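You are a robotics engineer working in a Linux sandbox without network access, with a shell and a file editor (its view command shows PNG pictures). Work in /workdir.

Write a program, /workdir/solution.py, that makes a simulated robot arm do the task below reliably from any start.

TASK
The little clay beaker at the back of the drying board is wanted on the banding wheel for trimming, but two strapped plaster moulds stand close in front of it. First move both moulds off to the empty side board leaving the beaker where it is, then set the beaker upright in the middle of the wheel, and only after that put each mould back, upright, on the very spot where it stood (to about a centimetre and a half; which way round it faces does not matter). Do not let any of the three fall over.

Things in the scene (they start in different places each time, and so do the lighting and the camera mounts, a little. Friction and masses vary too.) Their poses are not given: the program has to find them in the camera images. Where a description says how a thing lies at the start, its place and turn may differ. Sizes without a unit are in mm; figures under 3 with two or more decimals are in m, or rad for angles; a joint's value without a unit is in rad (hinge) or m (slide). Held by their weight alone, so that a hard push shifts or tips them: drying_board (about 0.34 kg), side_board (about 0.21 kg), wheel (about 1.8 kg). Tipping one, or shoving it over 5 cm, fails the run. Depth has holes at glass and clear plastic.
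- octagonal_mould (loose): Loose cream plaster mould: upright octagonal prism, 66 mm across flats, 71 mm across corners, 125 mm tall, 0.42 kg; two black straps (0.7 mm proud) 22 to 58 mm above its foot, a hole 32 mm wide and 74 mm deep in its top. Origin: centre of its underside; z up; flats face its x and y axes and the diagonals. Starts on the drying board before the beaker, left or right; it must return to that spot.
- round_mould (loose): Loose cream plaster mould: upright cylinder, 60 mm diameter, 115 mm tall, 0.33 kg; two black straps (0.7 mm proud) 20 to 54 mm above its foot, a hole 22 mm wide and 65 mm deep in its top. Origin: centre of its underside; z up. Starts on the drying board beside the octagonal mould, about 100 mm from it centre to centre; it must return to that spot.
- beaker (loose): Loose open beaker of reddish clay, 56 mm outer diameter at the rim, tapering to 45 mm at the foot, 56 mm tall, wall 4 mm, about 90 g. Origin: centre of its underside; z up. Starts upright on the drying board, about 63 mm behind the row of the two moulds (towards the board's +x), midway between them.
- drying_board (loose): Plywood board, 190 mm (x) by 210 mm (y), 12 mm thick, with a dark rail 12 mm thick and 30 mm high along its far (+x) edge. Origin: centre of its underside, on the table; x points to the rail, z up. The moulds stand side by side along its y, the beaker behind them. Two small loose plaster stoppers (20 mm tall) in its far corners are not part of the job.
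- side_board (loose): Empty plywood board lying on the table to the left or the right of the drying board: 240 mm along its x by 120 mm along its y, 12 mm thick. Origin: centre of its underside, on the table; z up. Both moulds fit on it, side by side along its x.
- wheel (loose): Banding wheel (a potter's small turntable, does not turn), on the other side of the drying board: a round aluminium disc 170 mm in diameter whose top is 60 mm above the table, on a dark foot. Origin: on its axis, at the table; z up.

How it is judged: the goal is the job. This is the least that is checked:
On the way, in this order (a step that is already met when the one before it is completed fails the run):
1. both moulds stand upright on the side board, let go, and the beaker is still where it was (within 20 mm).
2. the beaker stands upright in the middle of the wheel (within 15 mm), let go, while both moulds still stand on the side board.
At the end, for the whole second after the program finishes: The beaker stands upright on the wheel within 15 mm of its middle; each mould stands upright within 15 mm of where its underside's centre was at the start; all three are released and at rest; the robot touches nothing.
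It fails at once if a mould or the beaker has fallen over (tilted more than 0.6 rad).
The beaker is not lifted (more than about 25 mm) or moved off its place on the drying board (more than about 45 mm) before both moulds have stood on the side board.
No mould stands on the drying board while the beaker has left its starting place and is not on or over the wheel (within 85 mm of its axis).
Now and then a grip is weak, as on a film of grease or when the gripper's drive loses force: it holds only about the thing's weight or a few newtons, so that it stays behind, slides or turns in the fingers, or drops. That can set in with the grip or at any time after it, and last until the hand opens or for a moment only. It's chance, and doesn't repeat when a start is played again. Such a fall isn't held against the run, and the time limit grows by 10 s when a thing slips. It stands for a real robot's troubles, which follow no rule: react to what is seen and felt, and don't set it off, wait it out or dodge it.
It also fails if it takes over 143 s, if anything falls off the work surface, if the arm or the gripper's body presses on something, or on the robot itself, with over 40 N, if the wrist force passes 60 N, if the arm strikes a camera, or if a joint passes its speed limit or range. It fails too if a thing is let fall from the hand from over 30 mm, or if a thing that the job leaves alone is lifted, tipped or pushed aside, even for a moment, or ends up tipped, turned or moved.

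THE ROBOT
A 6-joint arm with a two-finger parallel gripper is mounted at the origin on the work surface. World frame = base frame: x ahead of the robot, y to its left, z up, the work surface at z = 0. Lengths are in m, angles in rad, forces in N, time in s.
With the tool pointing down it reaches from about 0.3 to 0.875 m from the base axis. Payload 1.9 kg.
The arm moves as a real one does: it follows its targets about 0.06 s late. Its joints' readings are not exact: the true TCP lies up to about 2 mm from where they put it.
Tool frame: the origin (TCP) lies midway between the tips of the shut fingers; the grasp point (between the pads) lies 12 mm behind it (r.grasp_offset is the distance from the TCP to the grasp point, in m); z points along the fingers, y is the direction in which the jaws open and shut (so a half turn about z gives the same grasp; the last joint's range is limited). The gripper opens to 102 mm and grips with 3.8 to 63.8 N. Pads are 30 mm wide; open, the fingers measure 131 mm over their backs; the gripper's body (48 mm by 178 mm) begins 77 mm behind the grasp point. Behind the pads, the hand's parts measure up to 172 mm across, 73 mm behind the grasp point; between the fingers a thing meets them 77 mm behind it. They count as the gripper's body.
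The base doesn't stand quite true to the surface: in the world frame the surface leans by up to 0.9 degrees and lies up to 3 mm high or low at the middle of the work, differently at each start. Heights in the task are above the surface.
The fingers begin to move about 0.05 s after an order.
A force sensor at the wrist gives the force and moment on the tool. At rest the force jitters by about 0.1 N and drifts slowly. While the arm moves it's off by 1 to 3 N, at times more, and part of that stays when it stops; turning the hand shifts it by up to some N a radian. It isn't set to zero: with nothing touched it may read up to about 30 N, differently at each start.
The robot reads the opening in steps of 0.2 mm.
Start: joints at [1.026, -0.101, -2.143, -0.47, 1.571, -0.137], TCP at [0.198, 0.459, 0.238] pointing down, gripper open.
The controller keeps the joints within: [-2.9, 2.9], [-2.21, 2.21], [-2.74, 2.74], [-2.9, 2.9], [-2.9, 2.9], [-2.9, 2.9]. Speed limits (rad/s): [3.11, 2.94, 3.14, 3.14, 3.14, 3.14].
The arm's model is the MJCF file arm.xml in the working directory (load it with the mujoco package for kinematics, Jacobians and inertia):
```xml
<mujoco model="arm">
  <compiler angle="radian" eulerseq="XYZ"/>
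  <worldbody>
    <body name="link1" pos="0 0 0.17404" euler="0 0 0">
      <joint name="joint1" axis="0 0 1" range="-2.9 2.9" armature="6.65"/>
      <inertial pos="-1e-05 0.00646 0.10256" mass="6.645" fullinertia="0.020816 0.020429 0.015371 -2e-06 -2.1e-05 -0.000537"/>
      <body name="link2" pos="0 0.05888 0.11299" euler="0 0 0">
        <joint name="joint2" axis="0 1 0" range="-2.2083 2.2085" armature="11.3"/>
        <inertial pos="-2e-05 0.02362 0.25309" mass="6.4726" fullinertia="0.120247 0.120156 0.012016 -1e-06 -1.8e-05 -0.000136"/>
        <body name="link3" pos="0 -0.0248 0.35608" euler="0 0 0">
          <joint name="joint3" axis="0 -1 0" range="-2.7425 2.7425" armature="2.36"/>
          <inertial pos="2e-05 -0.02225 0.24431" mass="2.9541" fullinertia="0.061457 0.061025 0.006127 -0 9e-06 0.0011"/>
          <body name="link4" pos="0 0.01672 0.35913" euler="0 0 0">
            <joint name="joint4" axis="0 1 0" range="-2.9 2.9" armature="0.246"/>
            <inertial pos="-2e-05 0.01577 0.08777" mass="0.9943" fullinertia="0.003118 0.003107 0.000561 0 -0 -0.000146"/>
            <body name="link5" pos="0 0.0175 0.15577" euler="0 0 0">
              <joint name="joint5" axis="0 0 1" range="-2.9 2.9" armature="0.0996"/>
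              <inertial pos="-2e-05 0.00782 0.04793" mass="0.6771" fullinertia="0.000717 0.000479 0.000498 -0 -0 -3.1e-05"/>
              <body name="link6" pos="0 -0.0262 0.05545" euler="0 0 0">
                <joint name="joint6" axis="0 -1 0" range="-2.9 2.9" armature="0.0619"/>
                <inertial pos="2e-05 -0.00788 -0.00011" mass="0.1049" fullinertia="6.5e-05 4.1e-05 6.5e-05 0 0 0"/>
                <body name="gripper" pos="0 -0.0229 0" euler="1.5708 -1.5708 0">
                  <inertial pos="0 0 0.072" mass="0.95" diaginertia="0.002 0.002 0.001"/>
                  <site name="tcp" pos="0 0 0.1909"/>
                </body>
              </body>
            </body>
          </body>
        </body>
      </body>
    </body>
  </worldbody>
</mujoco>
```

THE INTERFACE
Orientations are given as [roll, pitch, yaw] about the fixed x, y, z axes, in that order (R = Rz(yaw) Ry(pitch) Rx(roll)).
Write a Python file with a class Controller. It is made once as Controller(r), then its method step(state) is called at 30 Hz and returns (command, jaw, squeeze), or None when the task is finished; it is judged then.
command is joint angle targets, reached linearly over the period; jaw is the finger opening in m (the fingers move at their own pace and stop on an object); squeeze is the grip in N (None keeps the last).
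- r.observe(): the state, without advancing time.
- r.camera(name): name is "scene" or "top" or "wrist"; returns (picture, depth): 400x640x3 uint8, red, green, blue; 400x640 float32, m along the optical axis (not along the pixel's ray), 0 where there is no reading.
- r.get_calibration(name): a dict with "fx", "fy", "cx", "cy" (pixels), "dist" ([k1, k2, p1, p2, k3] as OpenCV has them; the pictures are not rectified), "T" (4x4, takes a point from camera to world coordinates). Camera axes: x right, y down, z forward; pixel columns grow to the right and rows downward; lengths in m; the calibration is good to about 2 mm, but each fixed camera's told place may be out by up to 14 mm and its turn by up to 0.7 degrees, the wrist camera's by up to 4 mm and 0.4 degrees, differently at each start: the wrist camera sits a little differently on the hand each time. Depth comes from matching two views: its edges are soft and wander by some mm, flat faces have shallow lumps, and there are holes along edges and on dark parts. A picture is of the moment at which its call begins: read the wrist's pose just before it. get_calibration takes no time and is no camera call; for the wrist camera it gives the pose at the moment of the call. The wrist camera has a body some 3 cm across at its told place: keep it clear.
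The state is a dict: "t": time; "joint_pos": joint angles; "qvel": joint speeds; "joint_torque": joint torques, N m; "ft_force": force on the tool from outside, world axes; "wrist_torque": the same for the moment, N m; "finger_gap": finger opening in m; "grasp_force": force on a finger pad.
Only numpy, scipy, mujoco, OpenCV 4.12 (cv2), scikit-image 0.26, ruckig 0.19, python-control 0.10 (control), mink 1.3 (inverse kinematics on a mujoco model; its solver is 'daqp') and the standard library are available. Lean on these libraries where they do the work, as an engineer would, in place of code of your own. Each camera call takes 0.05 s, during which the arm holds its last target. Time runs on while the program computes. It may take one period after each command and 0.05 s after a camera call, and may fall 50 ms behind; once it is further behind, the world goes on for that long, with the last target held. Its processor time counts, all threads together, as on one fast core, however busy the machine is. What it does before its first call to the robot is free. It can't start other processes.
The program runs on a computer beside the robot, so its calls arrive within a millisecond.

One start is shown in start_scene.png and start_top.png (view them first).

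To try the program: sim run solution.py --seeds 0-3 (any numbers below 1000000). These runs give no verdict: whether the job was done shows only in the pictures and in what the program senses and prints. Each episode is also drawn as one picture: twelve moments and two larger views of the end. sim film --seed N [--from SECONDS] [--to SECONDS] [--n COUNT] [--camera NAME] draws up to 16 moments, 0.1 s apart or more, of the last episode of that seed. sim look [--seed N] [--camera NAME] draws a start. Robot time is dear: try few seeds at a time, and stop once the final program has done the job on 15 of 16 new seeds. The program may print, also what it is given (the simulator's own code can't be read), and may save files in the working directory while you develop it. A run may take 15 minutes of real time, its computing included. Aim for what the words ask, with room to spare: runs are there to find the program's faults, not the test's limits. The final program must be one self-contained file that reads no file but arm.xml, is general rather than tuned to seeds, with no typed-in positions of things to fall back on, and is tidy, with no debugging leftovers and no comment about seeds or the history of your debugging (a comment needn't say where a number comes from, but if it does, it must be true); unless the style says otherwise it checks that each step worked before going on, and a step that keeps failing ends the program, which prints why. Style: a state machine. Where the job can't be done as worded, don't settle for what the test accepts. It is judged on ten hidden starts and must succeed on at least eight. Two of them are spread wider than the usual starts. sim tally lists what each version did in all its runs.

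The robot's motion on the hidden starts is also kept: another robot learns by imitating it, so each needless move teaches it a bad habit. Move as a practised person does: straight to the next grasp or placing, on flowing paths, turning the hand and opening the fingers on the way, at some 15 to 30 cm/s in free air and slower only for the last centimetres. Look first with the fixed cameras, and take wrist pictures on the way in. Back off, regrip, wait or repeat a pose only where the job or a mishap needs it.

View /workdir/start_scene.png

View /workdir/start_top.png

```bash
cd /workdir; ls -la; sim --help; nproc; python -V; cat arm.xml | head -5
```

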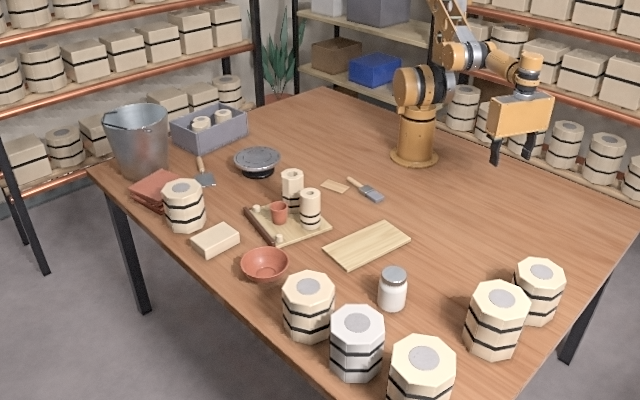

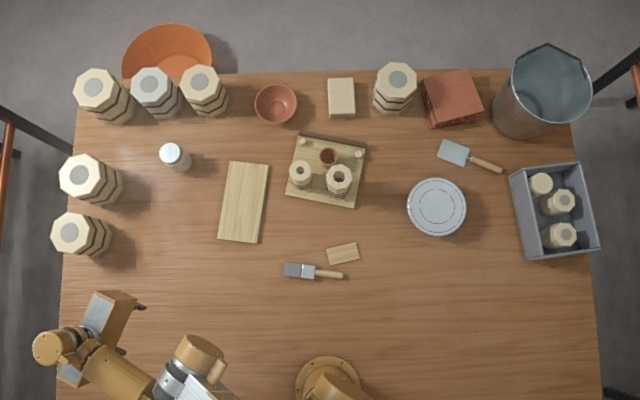

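```text
total 728
drwxr-xr-x  3 agent agent   4096 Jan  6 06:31 .
drwxr-xr-x 23 root  root    4096 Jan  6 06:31 ..
-rw-r--r--  1 agent agent   2091 Jan  1  1970 arm.xml
drwxr-xr-x  2 agent agent   4096 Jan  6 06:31 pics
-rw-r--r--  1 agent agent 395856 Jan  1  1970 start_scene.png
-rw-r--r--  1 agent agent 331204 Jan  1  1970 start_top.png
usage: sim [-h] {run,look,film,tally} ...

positional arguments:
  {run,look,film,tally}

options:
  -h, --help            show this help message and exit
4
Python 3.13.15
<mujoco model="arm">
  <compiler angle="radian" eulerseq="XYZ"/>
  <worldbody>
    <body name="link1" pos="0 0 0.17404" euler="0 0 0">
      <joint name="joint1" axis="0 0 1" range="-2.9 2.9" armature="6.65"/>
```

```bash
cd /workdir; for c in run look film tally; do sim $c --help; done; ls pics; sim look --seed 1; sim look --seed 2 --camera wrist
```

```text
usage: sim run [-h] [--seeds SEEDS] [--film] program

positional arguments:
  program

options:
  -h, --help     show this help message and exit
  --seeds SEEDS
  --film
usage: sim look [-h] [--seed SEED] [--camera CAMERA]

options:
  -h, --help       show this help message and exit
  --seed SEED
  --camera CAMERA
usage: sim film [-h] [--seed SEED] [--from START] [--to STOP] [--n N]
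                [--camera CAMERA]

options:
  -h, --help       show this help message and exit
  --seed SEED
  --from START
  --to STOP
  --n N
  --camera CAMERA
usage: sim tally [-h] [program]

positional arguments:
  program

options:
  -h, --help  show this help message and exit
picture: /workdir/pics/look_1.png
picture: /workdir/pics/look_2.png
```

```bash
cd /workdir; mkdir -p data; cat > cap.py <<'E'
import numpy as np, pickle, time, os
class Controller:
    def __init__(s,r):
        s.r=r
        d={'state':r.observe(),'go':r.grasp_offset}
        for n in ('scene','top','wrist'):
            d[n]=(r.get_calibration(n),)+tuple(r.camera(n))
        k=len(os.listdir('data'))
        pickle.dump(d,open('data/s%d_%d.pkl'%(k,time.time_ns()%1000000),'wb'))
        print(k,d['state'], [ (n,d[n][0]) for n in ('scene','top','wrist')] if k==0 else '', dir(r) if k==0 else '')
    def step(s,st): return None
E
sim run cap.py --seeds 0-0; ls data
```

View /workdir/pics/look_1.png

View /workdir/pics/look_2.png

```text
seed 0: ran (1.45 s)
  peaks (forces smoothed over 0.04 s; joint_speed as a share of its limit): {'wrist_N': 0.02, 'joint_speed': 0.0}
  printed:
    0 {'t': 0.0, 'joint_pos': array([ 1.02598824, -0.10090033, -2.14338892, -0.46979332,  1.57080194,
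           -0.13703268]), 'qvel': array([ 4.53406653e-04, -2.73893594e-04, -4.99449099e-04,  8.31089649e-05,
           -5.00696326e-04, -3.72214375e-04]), 'joint_torque': array([-1.36232795e-02, -1.59449490e+01,  1.92311342e+01, -4.49679810e+00,
           -8.19554434e-03,  4.52473917e-03]), 'ft_force': array([ 2.9501455 ,  5.49984656, -9.20137701]), 'wrist_torque': array([ 0.13166339, -0.17008088, -0.05851202]), 'grasp_force': 0.0, 'finger_gap': 0.10203000000000001} [('scene', {'fx': 493.0578473429277, 'fy': 493.0578473429277, 'cx': 318.98371905724576, 'cy': 199.64993315178256, 'dist': array([-0.11818974,  0.        ,  0.        ,  0.        ,  0.        ]), 'T': array([[-0.72579106,  0.38369081, -0.57097171,  1.39603771],
           [ 0.68761154,  0.429297  , -0.58557191,  0.94534364],
           [ 0.02043789, -0.81760959, -0.57541015,  0.94443413],
           [ 0.        ,  0.        ,  0.        ,  1.        ]])}), ('top', {'fx': 406.56297838735736, 'fy': 406.56297838735736, 'cx': 316.74866448613193, 'cy': 202.6118380489658, 'dist': array([-0.08682427,  0.        ,  0.        ,  0.        ,  0.        ]), 'T': array([[-0.03196245, -0.97984702,  0.19717561,  0.29917576],
           [-0.99942773,  0.03351805,  0.00455638, -0.00208247],
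           [-0.0110735 , -0.19691714, -0.9803576 ,  1.16660214],
           [ 0.        ,  0.        ,  0.        ,  1.        ]])}), ('wrist', {'fx': 294.21089545231445, 'fy': 294.21089545231445, 'cx': 318.409009232383, 'cy': 201.6536252913246, 'dist': array([-0.02068626,  0.        ,  0.        ,  0.        ,  0.        ]), 'T': array([[ 0.91798522, -0.38586301, -0.09172174,  0.22758431],
           [-0.39661305, -0.8924499 , -0.21501458,  0.51969044],
           [ 0.00110912,  0.23375825, -0.97229412,  0.40787575],
           [ 0.        ,  0.        ,  0.        ,  1.        ]])})] ['Unreachable', '__class__', '__delattr__', '__dict__', '__dir__', '__doc__', '__eq__', '__format__', '__ge__', '__getattribute__', '__getstate__', '__gt__', '__hash__', '__init__', '__init_subclass__', '__le__', '__lt__', '__module__', '__ne__', '__new__', '__reduce__', '__reduce_ex__', '__repr__', '__setattr__', '__sizeof__', '__str__', '__subclasshook__', '__weakref__', 'camera', 'get_calibration', 'grasp_offset', 'observe']
1 run
s0_964721.pkl
```

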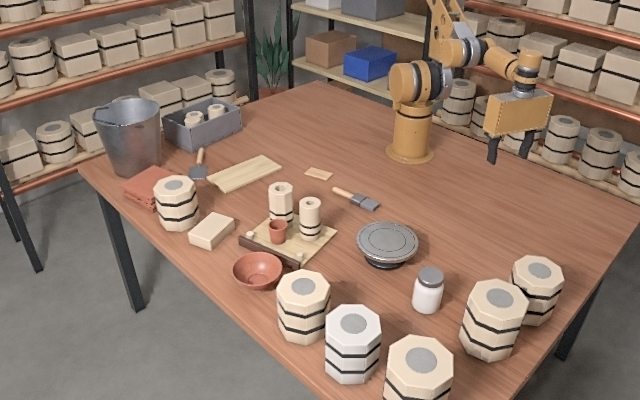

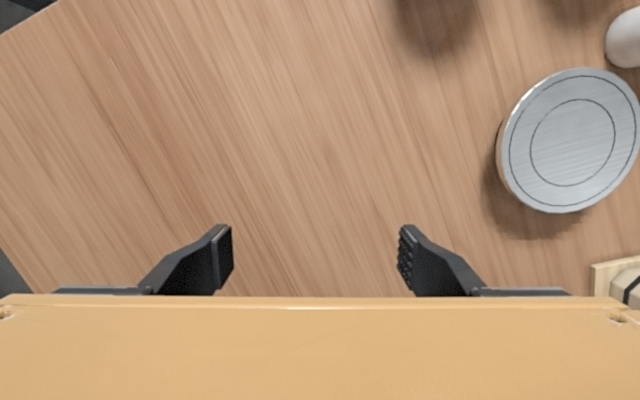

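```bash
cd /workdir; sed -i 's/^        print.*$/        print(k)/' cap.py; for s in 1 2 3 4 5 6 7 8 9 10 11; do sim run cap.py --seeds $s-$s | tail -2|head -1; done; ls data
cat > v.py <<'E'
import pickle,glob,numpy as np,cv2,re
def load(k): return pickle.load(open(glob.glob('data/s%d_*'%k)[0],'rb'))
if __name__=='__main__':
    ims=[load(k)['top'][1] for k in range(12)]
    cv2.imwrite('pics/m.png',np.vstack([np.hstack(ims[i*3:i*3+3]) for i in range(4)])[...,::-1])
E
python v.py
```

View /workdir/pics/m.png

```text
    1
    2
    3
    4
    5
    6
    7
    8
    9
    10
    11
s0_964721.pkl
s10_237092.pkl
s11_395132.pkl
s1_122265.pkl
s2_598244.pkl
s3_635210.pkl
s4_699935.pkl
s5_932555.pkl
s6_331444.pkl
s7_767662.pkl
s8_129687.pkl
s9_65128.pkl
```

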